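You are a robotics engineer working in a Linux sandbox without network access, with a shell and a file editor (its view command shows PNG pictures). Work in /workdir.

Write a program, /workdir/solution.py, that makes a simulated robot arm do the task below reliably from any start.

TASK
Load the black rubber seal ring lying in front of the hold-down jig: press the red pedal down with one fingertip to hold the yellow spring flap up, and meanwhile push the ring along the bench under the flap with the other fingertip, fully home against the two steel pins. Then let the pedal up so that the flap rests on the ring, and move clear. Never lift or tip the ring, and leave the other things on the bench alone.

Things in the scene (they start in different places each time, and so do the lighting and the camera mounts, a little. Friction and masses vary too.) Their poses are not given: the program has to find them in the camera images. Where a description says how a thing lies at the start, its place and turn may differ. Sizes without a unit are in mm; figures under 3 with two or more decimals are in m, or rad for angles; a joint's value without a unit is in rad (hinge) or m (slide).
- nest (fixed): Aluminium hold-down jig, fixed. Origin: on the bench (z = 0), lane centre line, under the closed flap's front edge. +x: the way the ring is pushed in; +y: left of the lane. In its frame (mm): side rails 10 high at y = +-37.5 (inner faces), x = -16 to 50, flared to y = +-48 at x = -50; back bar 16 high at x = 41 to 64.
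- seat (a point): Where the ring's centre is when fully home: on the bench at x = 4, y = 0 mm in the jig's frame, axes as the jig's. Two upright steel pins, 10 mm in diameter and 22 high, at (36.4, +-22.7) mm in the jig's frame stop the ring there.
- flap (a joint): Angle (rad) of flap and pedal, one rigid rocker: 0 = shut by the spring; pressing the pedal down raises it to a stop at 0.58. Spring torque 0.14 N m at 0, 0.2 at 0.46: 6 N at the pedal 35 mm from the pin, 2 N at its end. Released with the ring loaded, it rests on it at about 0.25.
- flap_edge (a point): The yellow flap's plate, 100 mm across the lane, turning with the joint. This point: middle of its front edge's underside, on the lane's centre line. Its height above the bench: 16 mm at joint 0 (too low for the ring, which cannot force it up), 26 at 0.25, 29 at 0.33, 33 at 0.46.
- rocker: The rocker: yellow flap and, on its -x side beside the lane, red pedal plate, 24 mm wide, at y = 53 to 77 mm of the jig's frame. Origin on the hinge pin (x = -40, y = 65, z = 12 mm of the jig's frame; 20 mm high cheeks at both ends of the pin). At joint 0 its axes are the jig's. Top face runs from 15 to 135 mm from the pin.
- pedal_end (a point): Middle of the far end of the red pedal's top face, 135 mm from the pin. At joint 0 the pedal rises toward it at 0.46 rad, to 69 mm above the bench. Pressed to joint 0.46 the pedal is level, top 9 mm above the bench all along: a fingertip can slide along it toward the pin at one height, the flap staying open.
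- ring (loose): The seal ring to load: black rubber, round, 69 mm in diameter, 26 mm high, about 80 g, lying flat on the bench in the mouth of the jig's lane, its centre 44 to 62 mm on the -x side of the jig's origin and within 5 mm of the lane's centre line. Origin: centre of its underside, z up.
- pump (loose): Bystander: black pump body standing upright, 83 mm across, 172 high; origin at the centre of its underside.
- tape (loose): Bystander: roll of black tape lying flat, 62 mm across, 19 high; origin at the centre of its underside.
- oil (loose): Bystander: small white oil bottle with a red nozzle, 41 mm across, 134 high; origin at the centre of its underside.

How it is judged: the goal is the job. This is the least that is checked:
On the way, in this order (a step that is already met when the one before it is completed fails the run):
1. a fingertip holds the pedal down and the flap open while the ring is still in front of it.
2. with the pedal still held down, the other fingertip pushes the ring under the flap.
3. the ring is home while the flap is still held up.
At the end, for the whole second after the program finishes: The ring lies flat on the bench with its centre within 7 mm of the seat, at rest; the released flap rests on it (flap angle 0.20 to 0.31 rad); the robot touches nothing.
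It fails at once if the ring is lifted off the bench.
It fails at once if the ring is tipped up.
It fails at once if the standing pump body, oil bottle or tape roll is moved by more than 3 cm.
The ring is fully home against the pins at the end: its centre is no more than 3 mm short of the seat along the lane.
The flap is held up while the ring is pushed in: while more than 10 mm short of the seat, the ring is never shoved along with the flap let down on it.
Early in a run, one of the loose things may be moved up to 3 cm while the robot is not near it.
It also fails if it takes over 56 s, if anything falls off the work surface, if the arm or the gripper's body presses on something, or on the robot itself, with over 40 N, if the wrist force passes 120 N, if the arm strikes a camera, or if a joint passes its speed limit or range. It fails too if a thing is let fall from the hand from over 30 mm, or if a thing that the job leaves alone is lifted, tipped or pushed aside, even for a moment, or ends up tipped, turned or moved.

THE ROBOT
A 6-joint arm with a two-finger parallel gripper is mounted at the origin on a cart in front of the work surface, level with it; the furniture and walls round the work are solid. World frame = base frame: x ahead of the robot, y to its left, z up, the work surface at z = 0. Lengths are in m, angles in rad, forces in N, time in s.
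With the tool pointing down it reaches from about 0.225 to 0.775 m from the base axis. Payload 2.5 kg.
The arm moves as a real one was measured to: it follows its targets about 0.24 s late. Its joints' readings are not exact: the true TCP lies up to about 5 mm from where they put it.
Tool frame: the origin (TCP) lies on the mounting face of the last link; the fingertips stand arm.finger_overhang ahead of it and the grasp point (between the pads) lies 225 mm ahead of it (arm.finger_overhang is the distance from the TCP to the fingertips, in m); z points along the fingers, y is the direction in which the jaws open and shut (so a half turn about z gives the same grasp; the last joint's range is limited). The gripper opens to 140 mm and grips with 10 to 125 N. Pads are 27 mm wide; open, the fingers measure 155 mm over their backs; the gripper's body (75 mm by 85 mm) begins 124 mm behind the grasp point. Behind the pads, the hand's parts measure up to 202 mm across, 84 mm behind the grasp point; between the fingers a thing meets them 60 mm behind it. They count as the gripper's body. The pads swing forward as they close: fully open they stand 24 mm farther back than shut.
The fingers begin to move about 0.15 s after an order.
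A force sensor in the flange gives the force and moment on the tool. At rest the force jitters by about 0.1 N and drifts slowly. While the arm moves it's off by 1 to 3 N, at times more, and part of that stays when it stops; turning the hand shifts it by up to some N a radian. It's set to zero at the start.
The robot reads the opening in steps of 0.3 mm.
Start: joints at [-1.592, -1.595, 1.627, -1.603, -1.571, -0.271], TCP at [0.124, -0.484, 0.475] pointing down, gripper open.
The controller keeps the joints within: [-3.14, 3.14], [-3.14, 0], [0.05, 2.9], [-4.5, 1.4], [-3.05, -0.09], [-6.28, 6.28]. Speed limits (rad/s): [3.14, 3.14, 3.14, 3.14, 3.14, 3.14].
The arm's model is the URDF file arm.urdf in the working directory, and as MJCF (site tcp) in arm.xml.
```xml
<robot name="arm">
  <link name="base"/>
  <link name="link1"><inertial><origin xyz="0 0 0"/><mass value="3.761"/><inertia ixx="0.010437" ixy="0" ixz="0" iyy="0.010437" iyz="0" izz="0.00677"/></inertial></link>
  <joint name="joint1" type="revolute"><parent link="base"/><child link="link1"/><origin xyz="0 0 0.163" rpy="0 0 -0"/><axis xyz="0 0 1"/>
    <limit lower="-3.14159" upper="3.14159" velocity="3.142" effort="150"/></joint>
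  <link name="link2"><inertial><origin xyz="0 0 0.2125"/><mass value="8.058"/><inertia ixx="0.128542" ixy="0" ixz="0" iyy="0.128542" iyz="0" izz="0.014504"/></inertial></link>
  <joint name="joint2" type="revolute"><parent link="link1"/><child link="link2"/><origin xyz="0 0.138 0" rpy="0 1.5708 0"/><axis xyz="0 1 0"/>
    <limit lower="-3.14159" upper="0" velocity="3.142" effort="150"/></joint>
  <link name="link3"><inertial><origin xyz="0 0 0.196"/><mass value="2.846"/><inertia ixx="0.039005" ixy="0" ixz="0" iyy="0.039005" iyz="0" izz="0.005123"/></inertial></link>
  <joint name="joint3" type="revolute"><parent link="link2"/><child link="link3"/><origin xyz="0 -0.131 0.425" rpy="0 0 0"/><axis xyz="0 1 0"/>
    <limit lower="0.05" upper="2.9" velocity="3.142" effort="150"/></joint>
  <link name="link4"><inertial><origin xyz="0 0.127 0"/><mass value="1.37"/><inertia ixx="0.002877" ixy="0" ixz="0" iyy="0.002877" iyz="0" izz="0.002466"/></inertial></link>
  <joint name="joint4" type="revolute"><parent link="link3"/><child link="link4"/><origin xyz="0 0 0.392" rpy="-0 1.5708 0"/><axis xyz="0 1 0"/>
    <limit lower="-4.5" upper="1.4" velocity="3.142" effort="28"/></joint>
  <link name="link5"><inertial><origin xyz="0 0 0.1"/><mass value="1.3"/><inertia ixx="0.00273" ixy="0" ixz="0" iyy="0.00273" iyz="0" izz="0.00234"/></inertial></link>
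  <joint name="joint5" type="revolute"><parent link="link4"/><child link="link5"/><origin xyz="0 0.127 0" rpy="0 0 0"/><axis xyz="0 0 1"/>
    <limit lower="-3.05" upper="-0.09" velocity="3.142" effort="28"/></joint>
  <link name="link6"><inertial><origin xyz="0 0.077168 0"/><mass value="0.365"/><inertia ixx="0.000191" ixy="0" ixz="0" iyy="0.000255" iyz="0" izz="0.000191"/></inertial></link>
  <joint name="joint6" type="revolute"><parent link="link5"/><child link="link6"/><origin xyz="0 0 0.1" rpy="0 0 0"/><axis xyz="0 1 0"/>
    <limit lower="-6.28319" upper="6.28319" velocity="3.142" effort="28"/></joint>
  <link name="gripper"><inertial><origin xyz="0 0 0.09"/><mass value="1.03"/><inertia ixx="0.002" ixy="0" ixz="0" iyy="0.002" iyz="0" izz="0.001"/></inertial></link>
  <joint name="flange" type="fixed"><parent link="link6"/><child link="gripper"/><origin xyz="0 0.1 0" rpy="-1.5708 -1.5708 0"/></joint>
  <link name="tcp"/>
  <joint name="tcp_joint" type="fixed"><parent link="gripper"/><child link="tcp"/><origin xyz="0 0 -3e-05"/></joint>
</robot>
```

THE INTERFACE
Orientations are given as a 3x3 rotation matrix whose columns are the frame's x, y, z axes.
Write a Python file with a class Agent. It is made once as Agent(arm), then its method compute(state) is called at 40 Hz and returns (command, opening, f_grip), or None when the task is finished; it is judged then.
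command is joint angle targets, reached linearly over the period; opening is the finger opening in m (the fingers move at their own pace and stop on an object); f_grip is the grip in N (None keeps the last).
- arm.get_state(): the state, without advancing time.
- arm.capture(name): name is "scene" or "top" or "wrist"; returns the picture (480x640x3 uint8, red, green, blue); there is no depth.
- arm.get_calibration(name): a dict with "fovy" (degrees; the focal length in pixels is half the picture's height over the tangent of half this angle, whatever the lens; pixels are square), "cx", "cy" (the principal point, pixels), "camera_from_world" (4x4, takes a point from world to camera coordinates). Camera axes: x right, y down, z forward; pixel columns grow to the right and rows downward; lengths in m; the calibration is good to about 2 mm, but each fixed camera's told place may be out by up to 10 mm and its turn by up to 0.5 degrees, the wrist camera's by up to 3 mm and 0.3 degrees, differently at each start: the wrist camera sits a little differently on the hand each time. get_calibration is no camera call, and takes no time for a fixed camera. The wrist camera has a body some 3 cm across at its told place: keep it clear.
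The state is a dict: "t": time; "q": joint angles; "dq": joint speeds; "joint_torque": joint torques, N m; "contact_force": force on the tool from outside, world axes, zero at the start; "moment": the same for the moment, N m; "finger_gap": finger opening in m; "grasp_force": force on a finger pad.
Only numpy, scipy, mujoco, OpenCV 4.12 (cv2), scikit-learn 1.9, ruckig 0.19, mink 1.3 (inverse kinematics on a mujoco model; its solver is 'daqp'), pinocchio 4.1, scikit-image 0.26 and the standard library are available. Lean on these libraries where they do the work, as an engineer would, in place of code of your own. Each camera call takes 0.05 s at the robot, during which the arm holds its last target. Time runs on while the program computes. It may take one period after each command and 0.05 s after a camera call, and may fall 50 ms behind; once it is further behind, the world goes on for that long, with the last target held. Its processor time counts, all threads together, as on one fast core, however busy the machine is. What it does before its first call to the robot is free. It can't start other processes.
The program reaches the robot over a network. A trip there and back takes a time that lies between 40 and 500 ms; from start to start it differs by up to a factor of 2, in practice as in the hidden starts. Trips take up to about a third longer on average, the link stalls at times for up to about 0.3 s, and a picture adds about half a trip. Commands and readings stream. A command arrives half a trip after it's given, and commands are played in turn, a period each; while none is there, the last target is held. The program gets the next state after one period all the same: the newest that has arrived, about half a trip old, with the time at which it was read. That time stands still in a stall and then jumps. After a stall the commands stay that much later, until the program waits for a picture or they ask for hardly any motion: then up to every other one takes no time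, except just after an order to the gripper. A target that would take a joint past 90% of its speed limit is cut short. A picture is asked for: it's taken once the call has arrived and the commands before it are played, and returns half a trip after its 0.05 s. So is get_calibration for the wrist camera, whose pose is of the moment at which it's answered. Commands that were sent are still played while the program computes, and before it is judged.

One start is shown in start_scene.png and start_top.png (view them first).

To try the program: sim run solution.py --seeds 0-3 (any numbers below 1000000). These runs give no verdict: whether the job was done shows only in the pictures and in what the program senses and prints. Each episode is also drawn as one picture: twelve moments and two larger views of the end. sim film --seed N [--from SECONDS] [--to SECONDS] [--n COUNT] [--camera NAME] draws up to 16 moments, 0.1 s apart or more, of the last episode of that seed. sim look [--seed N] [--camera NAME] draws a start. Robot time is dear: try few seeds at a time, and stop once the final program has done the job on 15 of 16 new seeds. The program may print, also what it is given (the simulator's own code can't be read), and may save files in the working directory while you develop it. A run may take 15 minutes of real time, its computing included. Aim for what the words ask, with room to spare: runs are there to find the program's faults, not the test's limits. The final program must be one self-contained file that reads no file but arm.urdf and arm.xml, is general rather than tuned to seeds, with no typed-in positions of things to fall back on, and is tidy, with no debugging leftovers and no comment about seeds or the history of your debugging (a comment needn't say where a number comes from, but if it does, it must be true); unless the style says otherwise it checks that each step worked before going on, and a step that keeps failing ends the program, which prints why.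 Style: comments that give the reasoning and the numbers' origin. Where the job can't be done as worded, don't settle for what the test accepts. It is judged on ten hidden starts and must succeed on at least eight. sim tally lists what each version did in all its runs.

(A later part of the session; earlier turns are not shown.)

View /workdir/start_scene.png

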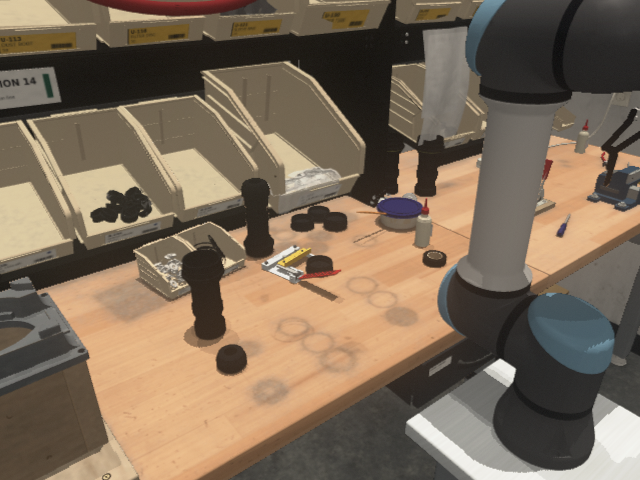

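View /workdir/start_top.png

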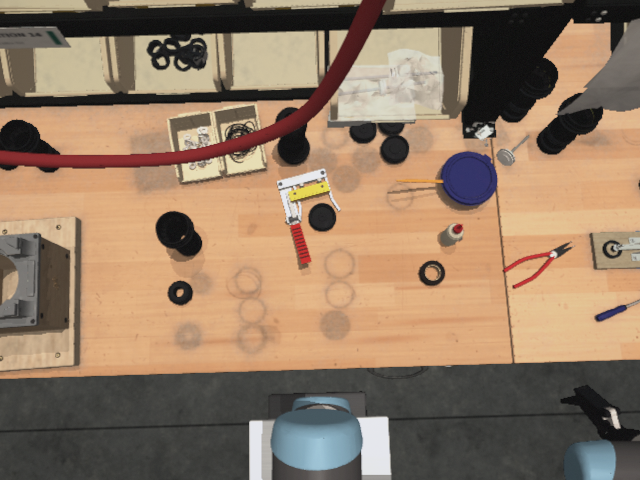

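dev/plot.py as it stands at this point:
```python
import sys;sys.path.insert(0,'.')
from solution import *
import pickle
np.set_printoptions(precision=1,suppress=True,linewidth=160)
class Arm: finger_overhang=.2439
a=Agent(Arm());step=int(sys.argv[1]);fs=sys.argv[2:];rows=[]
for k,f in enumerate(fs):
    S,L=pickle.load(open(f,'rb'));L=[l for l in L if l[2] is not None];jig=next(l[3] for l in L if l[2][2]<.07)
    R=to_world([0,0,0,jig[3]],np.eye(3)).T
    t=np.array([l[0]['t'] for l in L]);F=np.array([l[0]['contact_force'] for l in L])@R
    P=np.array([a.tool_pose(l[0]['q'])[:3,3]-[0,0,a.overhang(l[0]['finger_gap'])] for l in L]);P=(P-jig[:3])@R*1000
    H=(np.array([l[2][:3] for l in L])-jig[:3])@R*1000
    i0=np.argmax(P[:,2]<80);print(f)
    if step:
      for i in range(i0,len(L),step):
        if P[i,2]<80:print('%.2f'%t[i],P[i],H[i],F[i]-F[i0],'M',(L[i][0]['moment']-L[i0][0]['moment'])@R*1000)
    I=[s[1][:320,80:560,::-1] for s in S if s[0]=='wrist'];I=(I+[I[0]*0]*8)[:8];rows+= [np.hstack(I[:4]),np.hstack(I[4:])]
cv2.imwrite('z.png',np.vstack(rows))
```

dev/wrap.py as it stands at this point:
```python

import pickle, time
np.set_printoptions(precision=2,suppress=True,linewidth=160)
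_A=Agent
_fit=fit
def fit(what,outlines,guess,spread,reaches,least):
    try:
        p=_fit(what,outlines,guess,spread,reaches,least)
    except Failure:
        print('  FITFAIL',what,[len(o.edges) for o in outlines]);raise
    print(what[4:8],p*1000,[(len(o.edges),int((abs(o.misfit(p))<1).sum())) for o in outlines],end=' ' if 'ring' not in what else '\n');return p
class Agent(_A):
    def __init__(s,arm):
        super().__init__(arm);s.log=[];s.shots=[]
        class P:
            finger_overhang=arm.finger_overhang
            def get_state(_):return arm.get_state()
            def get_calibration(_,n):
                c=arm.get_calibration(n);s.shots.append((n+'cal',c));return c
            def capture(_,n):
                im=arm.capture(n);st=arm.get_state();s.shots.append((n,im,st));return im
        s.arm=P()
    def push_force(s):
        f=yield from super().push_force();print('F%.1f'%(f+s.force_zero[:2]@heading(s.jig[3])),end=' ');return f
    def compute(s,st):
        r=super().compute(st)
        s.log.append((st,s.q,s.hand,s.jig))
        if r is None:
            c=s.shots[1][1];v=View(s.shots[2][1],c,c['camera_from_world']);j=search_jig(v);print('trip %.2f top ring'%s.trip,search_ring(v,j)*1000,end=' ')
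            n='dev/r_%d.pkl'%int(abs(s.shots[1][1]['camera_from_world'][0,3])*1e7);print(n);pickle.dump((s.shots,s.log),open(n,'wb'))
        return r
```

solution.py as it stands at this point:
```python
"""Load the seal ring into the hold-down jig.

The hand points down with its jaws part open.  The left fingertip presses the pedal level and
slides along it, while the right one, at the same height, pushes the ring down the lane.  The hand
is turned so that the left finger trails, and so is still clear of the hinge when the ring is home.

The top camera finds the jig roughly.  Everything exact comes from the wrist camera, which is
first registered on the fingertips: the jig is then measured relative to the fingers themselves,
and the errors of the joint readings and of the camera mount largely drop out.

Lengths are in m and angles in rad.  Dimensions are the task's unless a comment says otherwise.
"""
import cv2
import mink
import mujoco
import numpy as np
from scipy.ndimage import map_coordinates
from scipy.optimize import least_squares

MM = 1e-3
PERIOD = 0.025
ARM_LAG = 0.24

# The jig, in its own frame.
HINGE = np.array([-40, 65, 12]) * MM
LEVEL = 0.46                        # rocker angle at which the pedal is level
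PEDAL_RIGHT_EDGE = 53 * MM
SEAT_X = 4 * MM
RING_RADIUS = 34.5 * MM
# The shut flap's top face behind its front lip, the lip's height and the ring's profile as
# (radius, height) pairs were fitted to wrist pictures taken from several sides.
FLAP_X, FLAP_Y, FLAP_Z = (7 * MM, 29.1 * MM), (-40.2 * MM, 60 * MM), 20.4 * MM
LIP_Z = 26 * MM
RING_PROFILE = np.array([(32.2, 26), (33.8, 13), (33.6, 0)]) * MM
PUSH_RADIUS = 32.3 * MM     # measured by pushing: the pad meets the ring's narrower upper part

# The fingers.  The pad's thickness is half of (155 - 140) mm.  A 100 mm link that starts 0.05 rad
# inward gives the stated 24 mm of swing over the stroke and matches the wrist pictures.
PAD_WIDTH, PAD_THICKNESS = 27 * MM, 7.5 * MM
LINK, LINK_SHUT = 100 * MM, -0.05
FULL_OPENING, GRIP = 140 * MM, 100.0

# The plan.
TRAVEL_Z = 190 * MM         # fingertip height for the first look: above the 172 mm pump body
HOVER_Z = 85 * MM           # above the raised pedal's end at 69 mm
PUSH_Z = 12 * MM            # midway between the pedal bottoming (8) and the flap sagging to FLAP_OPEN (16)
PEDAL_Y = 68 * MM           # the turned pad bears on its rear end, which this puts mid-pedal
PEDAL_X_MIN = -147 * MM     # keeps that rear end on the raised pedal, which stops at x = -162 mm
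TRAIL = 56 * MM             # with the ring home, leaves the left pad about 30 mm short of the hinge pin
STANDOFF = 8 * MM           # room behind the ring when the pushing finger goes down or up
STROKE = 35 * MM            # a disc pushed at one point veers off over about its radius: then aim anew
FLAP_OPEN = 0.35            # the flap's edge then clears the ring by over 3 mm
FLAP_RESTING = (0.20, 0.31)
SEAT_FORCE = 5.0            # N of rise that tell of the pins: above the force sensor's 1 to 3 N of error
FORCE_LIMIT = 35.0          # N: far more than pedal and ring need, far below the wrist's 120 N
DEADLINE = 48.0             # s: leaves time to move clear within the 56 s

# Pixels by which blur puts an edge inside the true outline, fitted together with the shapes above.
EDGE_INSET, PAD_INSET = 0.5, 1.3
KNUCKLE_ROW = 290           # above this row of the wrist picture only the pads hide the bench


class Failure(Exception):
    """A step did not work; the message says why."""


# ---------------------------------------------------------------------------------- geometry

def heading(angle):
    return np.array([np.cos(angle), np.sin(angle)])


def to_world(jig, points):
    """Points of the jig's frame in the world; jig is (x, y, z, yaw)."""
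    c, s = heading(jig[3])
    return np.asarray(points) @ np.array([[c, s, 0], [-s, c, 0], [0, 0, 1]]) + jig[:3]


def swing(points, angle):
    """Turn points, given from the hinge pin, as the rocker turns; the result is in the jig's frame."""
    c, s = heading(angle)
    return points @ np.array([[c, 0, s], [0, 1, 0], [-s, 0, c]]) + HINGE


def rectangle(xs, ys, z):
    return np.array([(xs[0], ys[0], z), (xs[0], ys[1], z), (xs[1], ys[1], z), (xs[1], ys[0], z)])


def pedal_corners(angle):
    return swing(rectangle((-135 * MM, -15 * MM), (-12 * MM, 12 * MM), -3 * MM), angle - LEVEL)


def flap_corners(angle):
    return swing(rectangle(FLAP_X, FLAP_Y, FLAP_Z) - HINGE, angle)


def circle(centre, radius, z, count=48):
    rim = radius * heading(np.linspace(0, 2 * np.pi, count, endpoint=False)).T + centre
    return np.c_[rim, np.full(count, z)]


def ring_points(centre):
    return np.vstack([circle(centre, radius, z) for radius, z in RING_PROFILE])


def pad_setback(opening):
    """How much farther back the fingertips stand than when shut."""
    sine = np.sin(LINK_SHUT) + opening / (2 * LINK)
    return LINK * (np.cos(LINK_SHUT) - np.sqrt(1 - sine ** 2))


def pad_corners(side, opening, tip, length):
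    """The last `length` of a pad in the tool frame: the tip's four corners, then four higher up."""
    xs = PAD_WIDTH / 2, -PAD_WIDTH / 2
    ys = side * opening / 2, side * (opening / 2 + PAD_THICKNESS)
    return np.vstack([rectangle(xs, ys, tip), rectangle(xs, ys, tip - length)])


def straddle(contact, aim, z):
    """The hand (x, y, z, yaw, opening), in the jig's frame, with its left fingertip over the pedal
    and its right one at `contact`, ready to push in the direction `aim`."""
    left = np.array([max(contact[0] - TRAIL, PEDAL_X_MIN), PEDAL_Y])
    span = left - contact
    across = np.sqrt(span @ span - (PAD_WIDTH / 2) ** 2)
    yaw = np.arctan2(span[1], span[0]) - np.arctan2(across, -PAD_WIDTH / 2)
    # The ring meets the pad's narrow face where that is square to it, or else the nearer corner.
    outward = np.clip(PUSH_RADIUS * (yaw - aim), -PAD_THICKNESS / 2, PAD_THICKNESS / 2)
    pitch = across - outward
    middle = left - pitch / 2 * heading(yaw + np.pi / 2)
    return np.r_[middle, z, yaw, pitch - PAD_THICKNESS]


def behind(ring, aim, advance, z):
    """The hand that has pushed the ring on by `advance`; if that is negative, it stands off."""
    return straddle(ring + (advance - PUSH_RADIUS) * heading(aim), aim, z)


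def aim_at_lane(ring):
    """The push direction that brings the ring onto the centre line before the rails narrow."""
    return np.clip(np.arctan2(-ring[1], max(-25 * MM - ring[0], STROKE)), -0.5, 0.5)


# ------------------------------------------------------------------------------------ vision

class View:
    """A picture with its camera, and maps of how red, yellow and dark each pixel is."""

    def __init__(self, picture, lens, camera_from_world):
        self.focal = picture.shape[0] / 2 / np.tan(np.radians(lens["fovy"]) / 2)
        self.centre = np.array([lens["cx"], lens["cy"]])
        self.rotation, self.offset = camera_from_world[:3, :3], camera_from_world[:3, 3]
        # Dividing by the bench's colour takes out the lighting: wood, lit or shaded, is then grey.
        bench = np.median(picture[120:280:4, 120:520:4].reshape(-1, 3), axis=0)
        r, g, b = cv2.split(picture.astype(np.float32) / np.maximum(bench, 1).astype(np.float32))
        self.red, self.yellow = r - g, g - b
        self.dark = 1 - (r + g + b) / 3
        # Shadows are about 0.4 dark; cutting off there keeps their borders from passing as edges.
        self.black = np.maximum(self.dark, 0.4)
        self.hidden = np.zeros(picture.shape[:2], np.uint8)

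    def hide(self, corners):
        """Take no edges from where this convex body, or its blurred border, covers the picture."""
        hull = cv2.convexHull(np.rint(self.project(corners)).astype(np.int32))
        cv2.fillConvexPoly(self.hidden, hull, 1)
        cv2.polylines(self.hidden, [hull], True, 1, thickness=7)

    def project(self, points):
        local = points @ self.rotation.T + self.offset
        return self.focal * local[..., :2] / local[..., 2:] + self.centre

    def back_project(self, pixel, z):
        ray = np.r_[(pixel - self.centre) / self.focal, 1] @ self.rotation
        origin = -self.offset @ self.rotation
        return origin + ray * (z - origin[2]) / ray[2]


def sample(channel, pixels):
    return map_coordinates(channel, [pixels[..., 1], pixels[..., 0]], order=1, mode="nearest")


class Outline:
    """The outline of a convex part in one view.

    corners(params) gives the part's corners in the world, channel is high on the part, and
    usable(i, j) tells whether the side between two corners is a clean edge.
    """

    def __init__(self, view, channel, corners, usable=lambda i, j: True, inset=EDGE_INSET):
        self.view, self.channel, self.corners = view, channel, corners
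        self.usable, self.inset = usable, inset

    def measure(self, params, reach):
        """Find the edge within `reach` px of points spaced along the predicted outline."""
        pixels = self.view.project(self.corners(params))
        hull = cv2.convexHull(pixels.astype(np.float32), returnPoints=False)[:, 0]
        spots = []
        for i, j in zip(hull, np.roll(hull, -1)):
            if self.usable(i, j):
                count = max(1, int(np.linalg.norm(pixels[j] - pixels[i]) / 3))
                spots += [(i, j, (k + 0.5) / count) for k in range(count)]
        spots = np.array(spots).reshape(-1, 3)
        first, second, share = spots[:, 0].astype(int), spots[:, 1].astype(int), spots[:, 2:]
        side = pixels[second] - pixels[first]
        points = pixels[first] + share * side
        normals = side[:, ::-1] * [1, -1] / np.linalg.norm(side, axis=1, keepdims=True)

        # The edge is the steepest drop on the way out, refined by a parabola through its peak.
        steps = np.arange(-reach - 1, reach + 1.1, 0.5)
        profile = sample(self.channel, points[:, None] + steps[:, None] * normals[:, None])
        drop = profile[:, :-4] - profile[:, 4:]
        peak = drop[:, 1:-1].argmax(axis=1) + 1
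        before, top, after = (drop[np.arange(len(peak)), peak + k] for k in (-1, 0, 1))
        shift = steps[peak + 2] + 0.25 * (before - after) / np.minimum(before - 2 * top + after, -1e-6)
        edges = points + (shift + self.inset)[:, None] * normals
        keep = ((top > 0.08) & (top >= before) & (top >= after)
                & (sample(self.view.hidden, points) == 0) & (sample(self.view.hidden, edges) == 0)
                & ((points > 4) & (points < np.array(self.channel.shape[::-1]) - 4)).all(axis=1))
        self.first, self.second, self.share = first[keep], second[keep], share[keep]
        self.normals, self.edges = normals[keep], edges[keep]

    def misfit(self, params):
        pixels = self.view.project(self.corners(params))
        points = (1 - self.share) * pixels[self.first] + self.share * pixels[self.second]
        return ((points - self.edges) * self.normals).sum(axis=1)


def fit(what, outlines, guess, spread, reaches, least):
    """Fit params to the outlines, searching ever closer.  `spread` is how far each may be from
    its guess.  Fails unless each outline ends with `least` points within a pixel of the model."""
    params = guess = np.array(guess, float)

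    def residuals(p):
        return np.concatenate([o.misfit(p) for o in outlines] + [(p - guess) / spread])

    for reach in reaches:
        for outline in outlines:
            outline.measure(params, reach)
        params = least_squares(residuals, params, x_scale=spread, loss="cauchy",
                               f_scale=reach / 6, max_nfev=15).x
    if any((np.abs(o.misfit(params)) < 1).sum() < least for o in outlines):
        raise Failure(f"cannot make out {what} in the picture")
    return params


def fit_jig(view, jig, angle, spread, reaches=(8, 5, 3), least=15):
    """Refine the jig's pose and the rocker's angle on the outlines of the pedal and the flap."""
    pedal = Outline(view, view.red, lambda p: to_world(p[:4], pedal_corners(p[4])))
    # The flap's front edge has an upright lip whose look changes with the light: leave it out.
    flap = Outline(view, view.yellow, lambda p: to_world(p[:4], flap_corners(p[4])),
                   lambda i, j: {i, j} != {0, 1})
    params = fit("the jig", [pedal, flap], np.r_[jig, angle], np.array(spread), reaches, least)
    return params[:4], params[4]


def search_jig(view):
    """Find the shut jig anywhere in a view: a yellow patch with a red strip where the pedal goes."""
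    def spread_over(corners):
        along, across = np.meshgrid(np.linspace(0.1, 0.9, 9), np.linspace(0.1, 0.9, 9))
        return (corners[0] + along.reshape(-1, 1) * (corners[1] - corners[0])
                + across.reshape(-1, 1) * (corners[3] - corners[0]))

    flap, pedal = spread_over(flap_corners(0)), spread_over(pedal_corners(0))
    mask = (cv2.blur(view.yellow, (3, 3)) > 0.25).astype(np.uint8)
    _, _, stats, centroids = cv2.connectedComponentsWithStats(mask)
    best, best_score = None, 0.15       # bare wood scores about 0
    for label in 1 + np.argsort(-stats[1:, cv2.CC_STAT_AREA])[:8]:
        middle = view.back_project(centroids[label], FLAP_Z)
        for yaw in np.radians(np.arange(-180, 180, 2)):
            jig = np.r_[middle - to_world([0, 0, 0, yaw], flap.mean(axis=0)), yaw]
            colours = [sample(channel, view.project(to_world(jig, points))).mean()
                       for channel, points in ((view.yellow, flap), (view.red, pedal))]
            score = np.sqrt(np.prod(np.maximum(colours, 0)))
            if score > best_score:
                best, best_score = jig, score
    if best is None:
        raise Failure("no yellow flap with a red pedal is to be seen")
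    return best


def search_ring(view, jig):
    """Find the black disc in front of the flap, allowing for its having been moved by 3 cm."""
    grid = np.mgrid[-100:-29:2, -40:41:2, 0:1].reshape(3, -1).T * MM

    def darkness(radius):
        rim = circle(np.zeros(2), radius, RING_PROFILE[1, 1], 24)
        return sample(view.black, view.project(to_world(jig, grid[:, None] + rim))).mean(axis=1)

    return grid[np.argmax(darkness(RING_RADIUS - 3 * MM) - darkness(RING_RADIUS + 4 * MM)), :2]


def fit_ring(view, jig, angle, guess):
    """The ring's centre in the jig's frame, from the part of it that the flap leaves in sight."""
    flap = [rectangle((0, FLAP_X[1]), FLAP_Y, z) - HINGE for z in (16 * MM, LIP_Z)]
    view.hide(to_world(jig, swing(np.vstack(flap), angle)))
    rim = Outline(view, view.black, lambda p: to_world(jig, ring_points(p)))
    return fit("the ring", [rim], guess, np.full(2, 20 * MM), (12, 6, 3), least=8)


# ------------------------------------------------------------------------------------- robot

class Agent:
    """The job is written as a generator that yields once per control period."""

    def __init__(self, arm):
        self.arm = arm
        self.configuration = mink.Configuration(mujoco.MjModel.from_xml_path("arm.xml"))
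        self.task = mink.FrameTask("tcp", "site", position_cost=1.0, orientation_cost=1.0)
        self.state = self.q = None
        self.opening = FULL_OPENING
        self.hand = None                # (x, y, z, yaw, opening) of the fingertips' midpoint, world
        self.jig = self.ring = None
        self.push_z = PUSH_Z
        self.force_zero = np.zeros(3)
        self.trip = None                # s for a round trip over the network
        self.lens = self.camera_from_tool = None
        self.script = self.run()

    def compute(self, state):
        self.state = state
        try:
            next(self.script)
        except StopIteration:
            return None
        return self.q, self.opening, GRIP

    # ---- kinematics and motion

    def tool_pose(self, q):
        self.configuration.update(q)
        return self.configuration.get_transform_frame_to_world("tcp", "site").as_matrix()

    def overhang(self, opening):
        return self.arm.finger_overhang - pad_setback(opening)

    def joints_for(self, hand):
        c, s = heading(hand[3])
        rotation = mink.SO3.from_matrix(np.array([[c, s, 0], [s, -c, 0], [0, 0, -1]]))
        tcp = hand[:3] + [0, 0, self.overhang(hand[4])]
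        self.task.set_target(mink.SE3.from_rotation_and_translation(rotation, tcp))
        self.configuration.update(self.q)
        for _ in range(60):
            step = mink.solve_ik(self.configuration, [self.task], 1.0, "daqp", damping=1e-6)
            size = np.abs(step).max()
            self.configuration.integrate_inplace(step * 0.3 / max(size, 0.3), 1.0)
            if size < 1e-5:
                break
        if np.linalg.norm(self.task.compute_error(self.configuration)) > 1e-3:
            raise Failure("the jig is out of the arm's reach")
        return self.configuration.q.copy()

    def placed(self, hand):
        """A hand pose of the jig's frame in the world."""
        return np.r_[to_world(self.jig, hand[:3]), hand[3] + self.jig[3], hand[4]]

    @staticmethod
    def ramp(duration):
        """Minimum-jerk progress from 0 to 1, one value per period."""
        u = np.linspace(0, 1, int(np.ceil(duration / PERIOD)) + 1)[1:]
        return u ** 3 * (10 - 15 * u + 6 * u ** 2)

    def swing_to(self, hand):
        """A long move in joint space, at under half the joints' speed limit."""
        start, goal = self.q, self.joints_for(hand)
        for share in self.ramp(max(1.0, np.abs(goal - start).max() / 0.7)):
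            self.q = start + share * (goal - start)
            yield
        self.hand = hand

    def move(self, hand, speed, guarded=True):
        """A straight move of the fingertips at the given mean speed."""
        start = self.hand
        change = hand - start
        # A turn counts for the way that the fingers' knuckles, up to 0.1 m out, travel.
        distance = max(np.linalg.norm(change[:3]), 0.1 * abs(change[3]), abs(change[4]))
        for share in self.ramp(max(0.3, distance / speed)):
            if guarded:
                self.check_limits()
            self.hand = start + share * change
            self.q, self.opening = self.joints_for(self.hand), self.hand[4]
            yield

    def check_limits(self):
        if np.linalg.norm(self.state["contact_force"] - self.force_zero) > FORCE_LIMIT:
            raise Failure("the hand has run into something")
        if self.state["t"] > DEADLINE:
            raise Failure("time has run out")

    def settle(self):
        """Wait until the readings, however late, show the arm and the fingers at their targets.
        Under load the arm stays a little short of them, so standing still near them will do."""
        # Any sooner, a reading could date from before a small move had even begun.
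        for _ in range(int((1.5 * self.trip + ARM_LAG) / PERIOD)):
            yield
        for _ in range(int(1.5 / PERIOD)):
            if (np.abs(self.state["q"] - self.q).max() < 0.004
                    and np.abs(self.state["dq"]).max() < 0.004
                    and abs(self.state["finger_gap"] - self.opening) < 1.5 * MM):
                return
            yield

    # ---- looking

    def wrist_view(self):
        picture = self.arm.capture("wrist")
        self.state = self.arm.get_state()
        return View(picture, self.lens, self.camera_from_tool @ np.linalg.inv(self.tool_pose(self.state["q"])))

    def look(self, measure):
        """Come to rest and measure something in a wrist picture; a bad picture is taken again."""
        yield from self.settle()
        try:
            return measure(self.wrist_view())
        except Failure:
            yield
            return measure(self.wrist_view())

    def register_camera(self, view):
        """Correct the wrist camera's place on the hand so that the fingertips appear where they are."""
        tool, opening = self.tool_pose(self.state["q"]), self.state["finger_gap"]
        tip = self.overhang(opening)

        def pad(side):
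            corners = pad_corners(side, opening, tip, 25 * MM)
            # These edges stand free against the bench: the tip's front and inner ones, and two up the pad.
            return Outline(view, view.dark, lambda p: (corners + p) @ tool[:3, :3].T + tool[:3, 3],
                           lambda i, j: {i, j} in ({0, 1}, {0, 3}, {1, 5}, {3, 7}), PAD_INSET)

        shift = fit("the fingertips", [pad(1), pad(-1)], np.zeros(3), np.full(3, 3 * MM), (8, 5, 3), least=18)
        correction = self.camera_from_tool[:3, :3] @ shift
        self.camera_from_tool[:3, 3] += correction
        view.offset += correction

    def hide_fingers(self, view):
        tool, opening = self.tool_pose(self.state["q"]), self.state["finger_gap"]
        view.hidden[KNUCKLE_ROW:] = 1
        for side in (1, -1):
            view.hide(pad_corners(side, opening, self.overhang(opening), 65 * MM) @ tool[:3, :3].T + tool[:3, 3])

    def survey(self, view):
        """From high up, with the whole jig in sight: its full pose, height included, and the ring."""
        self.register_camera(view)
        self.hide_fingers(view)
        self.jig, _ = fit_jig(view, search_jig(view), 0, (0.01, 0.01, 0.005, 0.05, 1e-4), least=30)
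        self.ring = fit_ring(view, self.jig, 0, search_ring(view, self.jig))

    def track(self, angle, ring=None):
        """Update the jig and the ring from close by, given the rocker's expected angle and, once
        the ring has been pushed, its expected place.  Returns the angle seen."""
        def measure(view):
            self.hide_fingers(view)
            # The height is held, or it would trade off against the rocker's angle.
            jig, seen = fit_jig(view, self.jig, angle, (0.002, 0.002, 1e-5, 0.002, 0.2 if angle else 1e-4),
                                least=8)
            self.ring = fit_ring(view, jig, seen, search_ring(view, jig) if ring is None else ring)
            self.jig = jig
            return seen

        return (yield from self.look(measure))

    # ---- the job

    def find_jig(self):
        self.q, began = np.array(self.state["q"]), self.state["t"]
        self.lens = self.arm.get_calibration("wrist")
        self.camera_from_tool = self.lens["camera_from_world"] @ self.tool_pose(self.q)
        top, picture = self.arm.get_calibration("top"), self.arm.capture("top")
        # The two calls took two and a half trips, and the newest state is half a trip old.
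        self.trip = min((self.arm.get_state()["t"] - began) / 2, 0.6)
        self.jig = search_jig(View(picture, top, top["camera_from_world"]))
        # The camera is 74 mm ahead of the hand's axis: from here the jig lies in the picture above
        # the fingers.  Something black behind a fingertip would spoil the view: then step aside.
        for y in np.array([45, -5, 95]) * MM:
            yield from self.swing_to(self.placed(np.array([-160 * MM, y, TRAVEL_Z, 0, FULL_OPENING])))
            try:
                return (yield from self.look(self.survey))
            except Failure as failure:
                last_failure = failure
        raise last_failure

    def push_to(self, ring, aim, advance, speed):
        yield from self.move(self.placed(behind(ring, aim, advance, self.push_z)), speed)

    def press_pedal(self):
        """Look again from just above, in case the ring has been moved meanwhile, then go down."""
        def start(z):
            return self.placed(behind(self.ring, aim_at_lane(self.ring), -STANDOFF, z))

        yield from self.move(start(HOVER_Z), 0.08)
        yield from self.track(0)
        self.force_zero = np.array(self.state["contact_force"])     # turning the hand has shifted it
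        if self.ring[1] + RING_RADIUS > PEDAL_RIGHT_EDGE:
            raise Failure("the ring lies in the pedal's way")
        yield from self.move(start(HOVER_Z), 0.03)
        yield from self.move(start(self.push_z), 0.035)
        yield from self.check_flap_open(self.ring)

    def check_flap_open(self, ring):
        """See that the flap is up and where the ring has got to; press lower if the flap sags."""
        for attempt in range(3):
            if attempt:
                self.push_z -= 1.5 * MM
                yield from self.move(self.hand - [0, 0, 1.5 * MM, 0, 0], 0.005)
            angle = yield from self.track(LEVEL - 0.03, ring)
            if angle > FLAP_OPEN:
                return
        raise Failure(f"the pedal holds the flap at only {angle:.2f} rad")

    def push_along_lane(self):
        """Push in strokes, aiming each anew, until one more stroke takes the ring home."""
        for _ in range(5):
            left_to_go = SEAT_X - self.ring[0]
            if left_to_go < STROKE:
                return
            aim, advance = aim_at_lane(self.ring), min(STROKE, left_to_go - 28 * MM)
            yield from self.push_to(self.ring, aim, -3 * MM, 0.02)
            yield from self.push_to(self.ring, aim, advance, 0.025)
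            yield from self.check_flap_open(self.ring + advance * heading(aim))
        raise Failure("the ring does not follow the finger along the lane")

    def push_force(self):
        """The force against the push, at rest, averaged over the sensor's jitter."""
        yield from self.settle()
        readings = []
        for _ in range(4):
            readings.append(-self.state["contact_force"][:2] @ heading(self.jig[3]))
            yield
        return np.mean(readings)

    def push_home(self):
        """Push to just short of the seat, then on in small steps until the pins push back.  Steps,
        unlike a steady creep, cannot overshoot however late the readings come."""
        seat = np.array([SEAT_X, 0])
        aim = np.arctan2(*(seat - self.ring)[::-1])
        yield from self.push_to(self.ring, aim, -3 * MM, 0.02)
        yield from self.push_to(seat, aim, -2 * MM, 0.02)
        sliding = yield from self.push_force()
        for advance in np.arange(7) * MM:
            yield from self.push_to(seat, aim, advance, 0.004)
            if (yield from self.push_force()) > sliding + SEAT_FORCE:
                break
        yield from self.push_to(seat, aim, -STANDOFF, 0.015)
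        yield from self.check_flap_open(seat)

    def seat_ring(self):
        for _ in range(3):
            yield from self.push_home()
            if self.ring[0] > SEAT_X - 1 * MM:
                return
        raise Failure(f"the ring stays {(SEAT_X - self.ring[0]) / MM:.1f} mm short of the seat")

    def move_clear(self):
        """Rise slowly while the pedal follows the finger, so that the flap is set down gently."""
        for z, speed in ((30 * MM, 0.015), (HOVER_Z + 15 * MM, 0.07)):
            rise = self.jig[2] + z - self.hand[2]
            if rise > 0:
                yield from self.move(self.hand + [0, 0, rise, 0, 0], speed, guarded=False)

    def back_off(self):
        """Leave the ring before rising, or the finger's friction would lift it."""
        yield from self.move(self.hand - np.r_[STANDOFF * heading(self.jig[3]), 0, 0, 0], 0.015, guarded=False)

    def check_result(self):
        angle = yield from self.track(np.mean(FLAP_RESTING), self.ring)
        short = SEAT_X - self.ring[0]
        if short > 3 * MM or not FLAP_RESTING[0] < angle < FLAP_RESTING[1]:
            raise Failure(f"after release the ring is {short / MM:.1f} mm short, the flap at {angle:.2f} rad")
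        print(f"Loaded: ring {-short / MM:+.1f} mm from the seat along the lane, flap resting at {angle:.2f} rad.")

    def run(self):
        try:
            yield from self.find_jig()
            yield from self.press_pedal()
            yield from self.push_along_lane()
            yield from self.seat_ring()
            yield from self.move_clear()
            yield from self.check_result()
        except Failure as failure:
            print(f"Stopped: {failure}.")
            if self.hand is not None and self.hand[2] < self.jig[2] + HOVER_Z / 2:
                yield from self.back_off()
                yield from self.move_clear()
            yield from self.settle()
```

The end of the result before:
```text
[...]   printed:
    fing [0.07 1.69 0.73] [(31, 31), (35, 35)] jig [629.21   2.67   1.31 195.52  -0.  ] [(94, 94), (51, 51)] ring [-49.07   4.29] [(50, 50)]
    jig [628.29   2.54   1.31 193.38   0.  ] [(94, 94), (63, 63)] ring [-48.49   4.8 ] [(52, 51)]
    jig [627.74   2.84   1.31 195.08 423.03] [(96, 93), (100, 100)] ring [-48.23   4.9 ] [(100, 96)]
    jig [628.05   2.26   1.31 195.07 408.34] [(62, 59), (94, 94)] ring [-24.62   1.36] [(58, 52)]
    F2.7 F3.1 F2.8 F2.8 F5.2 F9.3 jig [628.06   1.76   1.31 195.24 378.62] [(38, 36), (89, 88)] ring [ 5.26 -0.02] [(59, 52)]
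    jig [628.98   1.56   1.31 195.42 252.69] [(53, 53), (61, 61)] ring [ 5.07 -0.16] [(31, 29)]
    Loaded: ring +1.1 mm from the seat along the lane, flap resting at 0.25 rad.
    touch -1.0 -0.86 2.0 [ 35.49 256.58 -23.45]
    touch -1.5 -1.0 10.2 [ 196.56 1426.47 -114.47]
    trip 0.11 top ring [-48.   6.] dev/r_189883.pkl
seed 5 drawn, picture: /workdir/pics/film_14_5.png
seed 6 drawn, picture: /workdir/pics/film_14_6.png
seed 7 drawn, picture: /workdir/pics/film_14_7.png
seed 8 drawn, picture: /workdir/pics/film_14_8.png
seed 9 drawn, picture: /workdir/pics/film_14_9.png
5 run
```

```bash
cd /workdir; cat > dev/drag.py <<'E'

class Agent(Agent):
    def find_jig(s):
        global GRIP
        yield from _A.find_jig(s)
        top=s.hand.copy();GRIP=12.
        h=lambda p,z,o:s.placed(np.array([p[0],p[1],z,0,o]))
        r=s.ring;t=np.array(TARGET)*MM
        yield from s.move(h(r,.08,.076),.12);yield from s.move(h(r,.013,.076),.07);yield from s.move(h(r,.013,.064),.03)
        for _ in range(15):yield
        if t[0]<r[0]:yield from s.move(h([t[0],r[1]],.013,.064),.05)
        yield from s.move(h(t,.013,.064),.05);yield from s.move(h(t,.013,.073),.03)
        for _ in range(15):yield
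        yield from s.move(h(t,.09,.073),.08);yield from s.move(top,.12);GRIP=100.
        if RESURVEY: yield from s.look(s.survey)
E
i=10; for t in "(-92,0);RESURVEY=0" "(-80,-25);RESURVEY=1" "(-88,12);RESURVEY=0" "(-37,0);RESURVEY=0"; do (cat solution.py dev/wrap.py dev/drag.py; echo "TARGET=$t") > dev/w.py; sim run dev/w.py --seeds $i; i=$((i+1)); done
```

```text
seed 10: ran (33.72 s, 0.12 s of it while the program computed)
  peaks (forces smoothed over 0.04 s; joint_speed as a share of its limit): {'wrist_N': 12.84, 'joint_speed': 0.39}
  printed:
    fing [-1.81 -1.59  2.59] [(31, 31), (35, 35)] jig [ 653.11 -108.32   -0.11 -180.01   -0.  ] [(91, 91), (51, 51)] ring [-52.3   -3.21] [(52, 52)]
    jig [ 651.67 -109.19   -0.11 -182.26    0.  ] [(95, 95), (64, 64)] ring [-91.2    1.57] [(47, 47)]
    jig [ 651.77 -108.55   -0.11 -181.19  441.66] [(104, 103), (13, 13)] ring [-91.66   1.32] [(98, 97)]
    jig [ 651.84 -109.05   -0.11 -181.23  441.21] [(95, 95), (101, 101)] ring [-57.39   1.08] [(93, 87)]
    jig [ 652.02 -109.76   -0.11 -181.28  432.  ] [(59, 53), (93, 93)] ring [-24.77  -0.81] [(56, 52)]
    F3.4 F3.7 F4.1 F6.3 F9.9 jig [ 651.88 -110.29   -0.11 -180.79  405.78] [(38, 31), (90, 85)] ring [ 4.1  -1.22] [(60, 60)]
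    jig [ 651.93 -110.4    -0.11 -180.8   249.02] [(52, 52), (60, 60)] ring [ 4.58 -1.28] [(31, 30)]
    Loaded: ring +0.6 mm from the seat along the lane, flap resting at 0.25 rad.
    trip 0.10 top ring [-50.  -2.] dev/r_516100.pkl
seed 10 drawn, picture: /workdir/pics/film_15_10.png
1 run
seed 11: ran (10.37 s, 0.05 s of it while the program computed)
  peaks (forces smoothed over 0.04 s; joint_speed as a share of its limit): {'wrist_N': 62.83, 'joint_speed': 0.4}
  printed:
    fing [-2.47  1.54  2.63] [(31, 31), (34, 34)] jig [ 643.74  -50.59    0.82 -256.84   -0.  ] [(92, 92), (51, 51)] ring [-59.07   3.89] [(52, 52)]
    Stopped: the hand has run into something.
    trip 0.07 top ring [-56.   4.] dev/r_23830.pkl
seed 11 drawn, picture: /workdir/pics/film_16_11.png
1 run
seed 12: ran (33.08 s, 0.09 s of it while the program computed)
  peaks (forces smoothed over 0.04 s; joint_speed as a share of its limit): {'wrist_N': 28.55, 'joint_speed': 0.4}
  printed:
    fing [ 0.86 -0.04 -0.95] [(31, 30), (35, 35)] jig [ 595.39   22.67    0.11 -164.96    0.  ] [(94, 94), (52, 52)] ring [-55.28  -2.46] [(52, 52)]
    jig [ 594.11   21.75    0.11 -166.21   -0.  ] [(97, 97), (65, 65)] ring [-87.48  12.21] [(49, 49)]
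    jig [ 594.42   22.13    0.11 -166.19  432.29] [(106, 106), (19, 19)] ring [-87.9   12.07] [(98, 98)]
    jig [ 594.13   21.57    0.11 -166.37  431.83] [(92, 90), (100, 100)] ring [-53.64   8.12] [(93, 93)]
    jig [ 594.14   20.96    0.11 -166.85  420.41] [(62, 57), (95, 95)] ring [-25.5    2.59] [(58, 58)]
    F3.3 F2.8 F3.0 F4.4 F4.9 F9.1 jig [ 593.91   20.67    0.11 -166.56  394.37] [(39, 34), (91, 87)] ring [ 5.63 -0.14] [(59, 55)]
    jig [ 594.21   20.59    0.11 -166.66  237.77] [(53, 53), (61, 61)] ring [ 5.94 -0.29] [(31, 30)]
    Loaded: ring +1.9 mm from the seat along the lane, flap resting at 0.24 rad.
    trip 0.08 top ring [-52.  -4.] dev/r_50361.pkl
seed 12 drawn, picture: /workdir/pics/film_17_12.png
1 run
seed 13: ran (10.58 s, 0.05 s of it while the program computed)
  peaks (forces smoothed over 0.04 s; joint_speed as a share of its limit): {'wrist_N': 56.2, 'joint_speed': 0.4}
  printed:
    fing [-0.02  2.06  0.34] [(31, 31), (35, 35)] jig [ 664.72   37.61    1.51 -115.59   -0.  ] [(94, 94), (51, 51)] ring [-60.01   4.74] [(50, 50)]
    Stopped: the hand has run into something.
    trip 0.11 top ring [-58.   4.] dev/r_267504.pkl
seed 13 drawn, picture: /workdir/pics/film_18_13.png
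1 run
```

```bash
cd /workdir; python3 dev/plot.py 6 dev/r_23830.pkl dev/r_267504.pkl | cut -c1-90; sim film --seed 11 --from 4.5 --to 7.5 --n 8 --camera wrist
```

```text
dev/r_23830.pkl
4.84 [-59.9   4.1  79.8] [-59.1   3.9  38.5] [0. 0. 0.] M [0. 0. 0.]
5.00 [-59.3   4.   73.4] [-59.1   3.9  22.4] [ 0.3 -1.3  0.2] M [ 9.2  2.7 -7.5]
5.15 [-59.    3.9  61. ] [-59.1   3.9  14.2] [-0.5  0.5  0.7] M [ 9.1 -2.1 -4. ]
5.29 [-58.8   3.9  45.5] [-59.1   3.9  13. ] [ 0.3 -0.6 -0.1] M [-0.8  7.5 -5.6]
5.45 [-58.9   3.9  29.1] [-59.1   3.9  13. ] [ 0.2 -0.1 -0.6] M [16.   1.5 -7.3]
5.59 [-59.    3.9  19.5] [-59.1   3.9  13. ] [-0.4 -0.7 -0.7] M [ 11.9   5.5 -14.4]
5.74 [-59.    4.1  17.5] [-59.4   3.9  13. ] [-21.2  -3.3  49.5] M [1374.  6647.9  922.9]
5.89 [-59.2   4.8  17. ] [-62.4   3.9  13. ] [-24.4   5.6  57.5] M [4666.6 7682.  1144.4]
6.05 [-59.2   5.   17.1] [-66.    3.9  13. ] [-22.4   7.1  53.7] M [4902.3 7027.2 1071. ]
6.19 [-59.8   5.1  17.1] [-67.1   3.9  13. ] [-16.    9.   48.4] M [5262.  4846.6  812.5]
6.34 [-61.6   5.1  17.2] [-67.1   3.9  13.3] [ 1.3 12.4 34.9] M [6007.1 -812.7  139.9]
6.49 [-63.8   5.1  16.8] [-67.1   3.9  15. ] [11.2 15.3 21.7] M [ 6107.2 -4117.8  -216.7]
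6.64 [-65.9   4.   14.8] [-67.1   3.9  18.1] [ 3.3  1.8 14.3] M [  547.2 -1144.5    -7.9]
6.79 [-66.5   3.9  15. ] [-67.1   3.9  22.2] [2.5 0.1 7.9] M [ 160.5 -774.4  -10.4]
6.94 [-67.    3.9  15.5] [-67.1   3.9  26.1] [ 0.7  0.3 -2. ] M [ 4.2 46.6 -6.4]
7.10 [-67.1   3.9  18.5] [-67.1   3.9  28.8] [-0.3 -0.4 -1.5] M [10.8  9.9 -4.8]
7.24 [-67.1   3.9  21.9] [-67.1   3.9  29.9] [ 0.   0.2 -1.8] M [ 8.3 10.1 -7.5]
7.40 [-67.1   3.9  25.6] [-67.1   3.9  30.1] [-0.2  0.1 -1.9] M [  4.1   4.7 -10.3]
7.55 [-67.1   3.9  28.1] [-67.1   3.9  34.1] [-0.2 -0.5 -1.6] M [14.7  0.5 -9. ]
7.69 [-67.1   3.9  29.5] [-67.1   3.9  46.5] [-0.1  0.  -1.6] M [ 6.3 13.6 -5.8]
7.85 [-67.1   3.9  32.8] [-67.1   3.9  65. ] [ 0.2 -0.  -2.3] M [ 9.6  5.9 -2.7]
8.00 [-67.    3.9  41.8] [-67.1   3.9  83.5] [-0.3  0.1 -1.6] M [  0.2  10.2 -12.2]
8.14 [-66.9   3.9  55.8] [-67.1   3.9  95.9] [ 0.8  0.3 -3. ] M [ 2.9 21.5 -9.6]
8.30 [-66.8   3.9  73.8] [-67.1   3.9  99.9] [ 0.2 -0.4 -1.7] M [ 2.8  8.3 -8.1]
dev/r_267504.pkl
4.96 [-60.9   5.2  80. ] [-60.    4.7  57.5] [0. 0. 0.] M [0. 0. 0.]
5.11 [-60.3   4.9  74. ] [-60.    4.7  38.5] [-0.1 -0.5  0. ] M [-4.8 14.3  3.5]
5.25 [-60.    4.8  62.7] [-60.    4.7  22.4] [-0.5  0.6 -0.1] M [-3.2 18.6  4.1]
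5.41 [-59.8   4.7  45.5] [-60.    4.7  14.2] [-0.4 -0.4 -0.8] M [ 4.1 14.6 18.9]
5.55 [-59.8   4.7  30.6] [-60.    4.7  13. ] [ 0.2 -0.5 -0.1] M [ 1.2  7.3 17.5]
5.71 [-59.9   4.7  19.4] [-60.    4.7  13. ] [ 0.4 -0.1 -1.1] M [-9.  12.1 -2.7]
5.85 [-59.9   4.8  17.1] [-60.2   4.7  13. ] [-17.3  -2.5  40.2] M [ 836.1 5460.4  743.5]
6.01 [-60.1   5.6  16.6] [-62.7   4.7  13. ] [-22.4   9.   51.9] M [5209.3 6945.6 1077.8]
6.16 [-60.5   6.   16.6] [-66.5   4.7  13. ] [-18.    9.   47.7] M [5219.3 5693.9  927.7]
6.31 [-61.9   6.   16.6] [-68.    4.7  13. ] [-4.  12.6 37.6] M [5860.1  964.   365.2]
6.46 [-64.1   6.   16.7] [-68.    4.7  13.2] [12.7 13.7 24. ] M [ 5752.3 -4562.3  -325.5]
6.60 [-66.4   5.2  15.1] [-68.    4.7  14.6] [ 0.6 -0.6 -1.6] M [-106.9  -12.2   -6.2]
6.76 [-67.7   4.8  13.3] [-68.    4.7  17.5] [ 0.2  0.  -0.8] M [ 44.8 -21.2  -6.7]
6.78 [-67.7   4.8  13.4] [-68.    4.7  21.5] [ 0.3 -0.1 -0.8] M [ 41.3 -20.1   7.8]
7.07 [-68.    4.8  16. ] [-68.    4.7  25.5] [ 0.5 -0.4 -0.8] M [44.2 -2.6 -2.7]
7.21 [-68.    4.7  17.7] [-68.    4.7  28.4] [ 0.5 -0.1 -0.9] M [28.7  1.7  8. ]
7.36 [-68.    4.7  20.9] [-68.    4.7  29.8] [ 0.1 -0.6 -0.3] M [-4.3  3.   0.8]
7.50 [-68.    4.7  24.3] [-68.    4.7  30. ] [ 0.4  0.  -0.2] M [ 8.9  4.4 -1.9]
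7.66 [-68.    4.7  27.4] [-68.    4.7  32.8] [ 0.3 -0.2 -0.4] M [ 0.6 -0.4 -3.2]
7.81 [-68.    4.7  29.1] [-68.    4.7  43.8] [ 0.4  0.4 -0.6] M [ 6.3 -4.  -4.5]
7.95 [-68.    4.7  30.9] [-68.    4.7  61.7] [ 0.3 -0.2 -1.2] M [-1.8  1.7 -6.3]
8.11 [-68.    4.7  37.5] [-68.    4.7  80.7] [-0.2 -0.2 -1.2] M [-2.1  2.8 11.4]
8.25 [-67.9   4.7  49.6] [-68.    4.7  94.5] [-0.2 -0.1 -1.3] M [3.  6.4 1.2]
8.41 [-67.7   4.7  67.3] [-68.    4.7  99.7] [ 0.2  0.7 -1.3] M [  2.6 -14.1  10.2]
picture: /workdir/pics/part_0_11.png
```

```bash
cd /workdir; python3 - <<'E'
s=open('solution.py').read()
def rep(a,b):
    global s
    assert s.count(a)==1,a
    s=s.replace(a,b)
def between(a,b,new):
    global s
    i=s.index(a);j=s.index(b,i);s=s[:i]+new+s[j:]
between("        keep = ((top > 0.08)","        self.first, self.second",'''        in_frame = ((points > 4) & (points < np.array(self.channel.shape[::-1]) - 4)).all(axis=1)
        in_sight = in_frame & (sample(self.view.hidden, points) == 0)
        keep = (in_sight & (top > 0.08) & (top >= before) & (top >= after)
                & (sample(self.view.hidden, edges) == 0))
        self.expected = in_sight.sum()
''')
rep("def fit(what, outlines, guess, spread, reaches, least):","def fit(what, outlines, guess, spread, reaches):")
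rep('''Fails unless each outline ends with `least` points within a pixel of the model."""''','''Fails if too little is in sight, or if half of any outline's points in sight are
    not found where the model puts them."""''')
between("    if any((np.abs(o.misfit","        raise Failure(f\"cannot make","""    found = [(np.abs(o.misfit(params)) < 1.5).sum() for o in outlines]
    if sum(found) < 15 or any(count < o.expected // 2 for count, o in zip(found, outlines)):
""")
rep("def fit_jig(view, jig, angle, spread, reaches=(8, 5, 3), least=15):",'def fit_jig(view, jig, angle, spread):')
rep('''on the outlines of the pedal and the flap."""''','''on the outlines of the pedal and the flap.
    `spread` is for (x, y, z, yaw, angle); a tiny one holds that value fixed."""''')
rep("np.array(spread), reaches, least)","np.array(spread), (8, 5, 3))")
rep(", least=8)\n\n\n",")\n\n\n")
rep(", least=18)",")")
rep(", least=30)",")")
rep(''' else 1e-4),
                                least=8)''',''' else 1e-4))''')
rep("self.move(start(HOVER_Z), 0.08)","self.move(start(HOVER_Z), 0.08)")
open('solution.py','w').write(s)
w=open('dev/wrap.py').read().replace(",least","").replace("(len(o.edges),int((abs(o.misfit(p))<1).sum()))","(int(o.expected),int((abs(o.misfit(p))<1.5).sum()))")
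open('dev/wrap.py','w').write(w)
E
(cat solution.py dev/wrap.py dev/drag.py; echo "TARGET=(-80,-25);RESURVEY=1") > dev/w.py; sim run dev/w.py --seeds 10;(cat solution.py dev/wrap.py dev/drag.py; echo "TARGET=(-37,-3);RESURVEY=0") > dev/w.py; sim run dev/w.py --seeds 12
```

```text
seed 10: ran (32.22 s, 0.2 s of it while the program computed)
  peaks (forces smoothed over 0.04 s; joint_speed as a share of its limit): {'wrist_N': 11.87, 'joint_speed': 0.39}
  printed:
    fing [-1.81 -1.59  2.59] [(31, 31), (35, 35)] jig [ 653.11 -108.32   -0.11 -180.01   -0.  ] [(91, 91), (51, 51)] ring [-52.3   -3.21] [(52, 52)]
    fing [-0.05  0.01  0.04] [(31, 31), (35, 35)] jig [ 653.19 -108.32   -0.15 -179.47   -0.  ] [(91, 91), (51, 51)] ring [-79.48 -19.93] [(52, 52)]
    jig [ 651.57 -108.8    -0.15 -179.75   -0.  ] [(96, 96), (69, 69)] ring [-79.3  -20.02] [(50, 50)]
    jig [ 651.27 -108.73   -0.15 -179.88  437.45] [(104, 104), (23, 23)] ring [-79.41 -20.03] [(98, 98)]
    jig [ 651.69 -109.23   -0.15 -180.78  439.34] [(84, 84), (102, 102)] ring [-46.87  -6.27] [(94, 94)]
    jig [ 651.98 -109.72   -0.15 -181.09  433.02] [(61, 56), (96, 96)] ring [-24.12  -2.88] [(56, 54)]
    F2.6 F2.8 F2.8 F4.8 F8.7 jig [ 651.9  -110.3    -0.15 -180.96  408.12] [(39, 32), (90, 90)] ring [ 5.01 -0.86] [(58, 58)]
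    jig [ 651.99 -110.38   -0.15 -181.02  248.97] [(52, 52), (60, 60)] ring [ 5.5  -0.93] [(31, 30)]
    Loaded: ring +1.5 mm from the seat along the lane, flap resting at 0.25 rad.
    trip 0.10 top ring [-50.  -2.] dev/r_516100.pkl
seed 10 drawn, picture: /workdir/pics/film_19_10.png
1 run
seed 12: ran (28.53 s, 0.12 s of it while the program computed)
  peaks (forces smoothed over 0.04 s; joint_speed as a share of its limit): {'wrist_N': 12.92, 'joint_speed': 0.4}
  printed:
    fing [ 0.86 -0.04 -0.95] [(31, 31), (35, 35)] jig [ 595.39   22.67    0.11 -164.96    0.  ] [(94, 94), (52, 52)] ring [-55.28  -2.46] [(52, 52)]
    jig [ 594.09   21.74    0.11 -166.31   -0.  ] [(97, 97), (65, 65)] ring [-38.45   0.26] [(52, 52)]
    jig [ 593.94   21.55    0.11 -166.37  425.57] [(87, 87), (102, 102)] ring [-38.43   0.35] [(87, 87)]
    jig [ 594.06   21.01    0.11 -166.54  420.03] [(63, 63), (96, 96)] ring [-24.17   0.45] [(57, 56)]
    F2.7 F2.9 F2.8 F3.1 F5.6 F10.0 jig [ 593.78   20.7     0.11 -166.3   394.12] [(39, 39), (92, 91)] ring [ 6.14 -0.06] [(59, 58)]
    jig [ 594.17   20.6     0.11 -166.32  240.04] [(53, 53), (61, 61)] ring [ 6.34 -0.13] [(31, 31)]
    Loaded: ring +2.3 mm from the seat along the lane, flap resting at 0.24 rad.
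    trip 0.08 top ring [-52.  -4.] dev/r_50361.pkl
seed 12 drawn, picture: /workdir/pics/film_20_12.png
1 run
```

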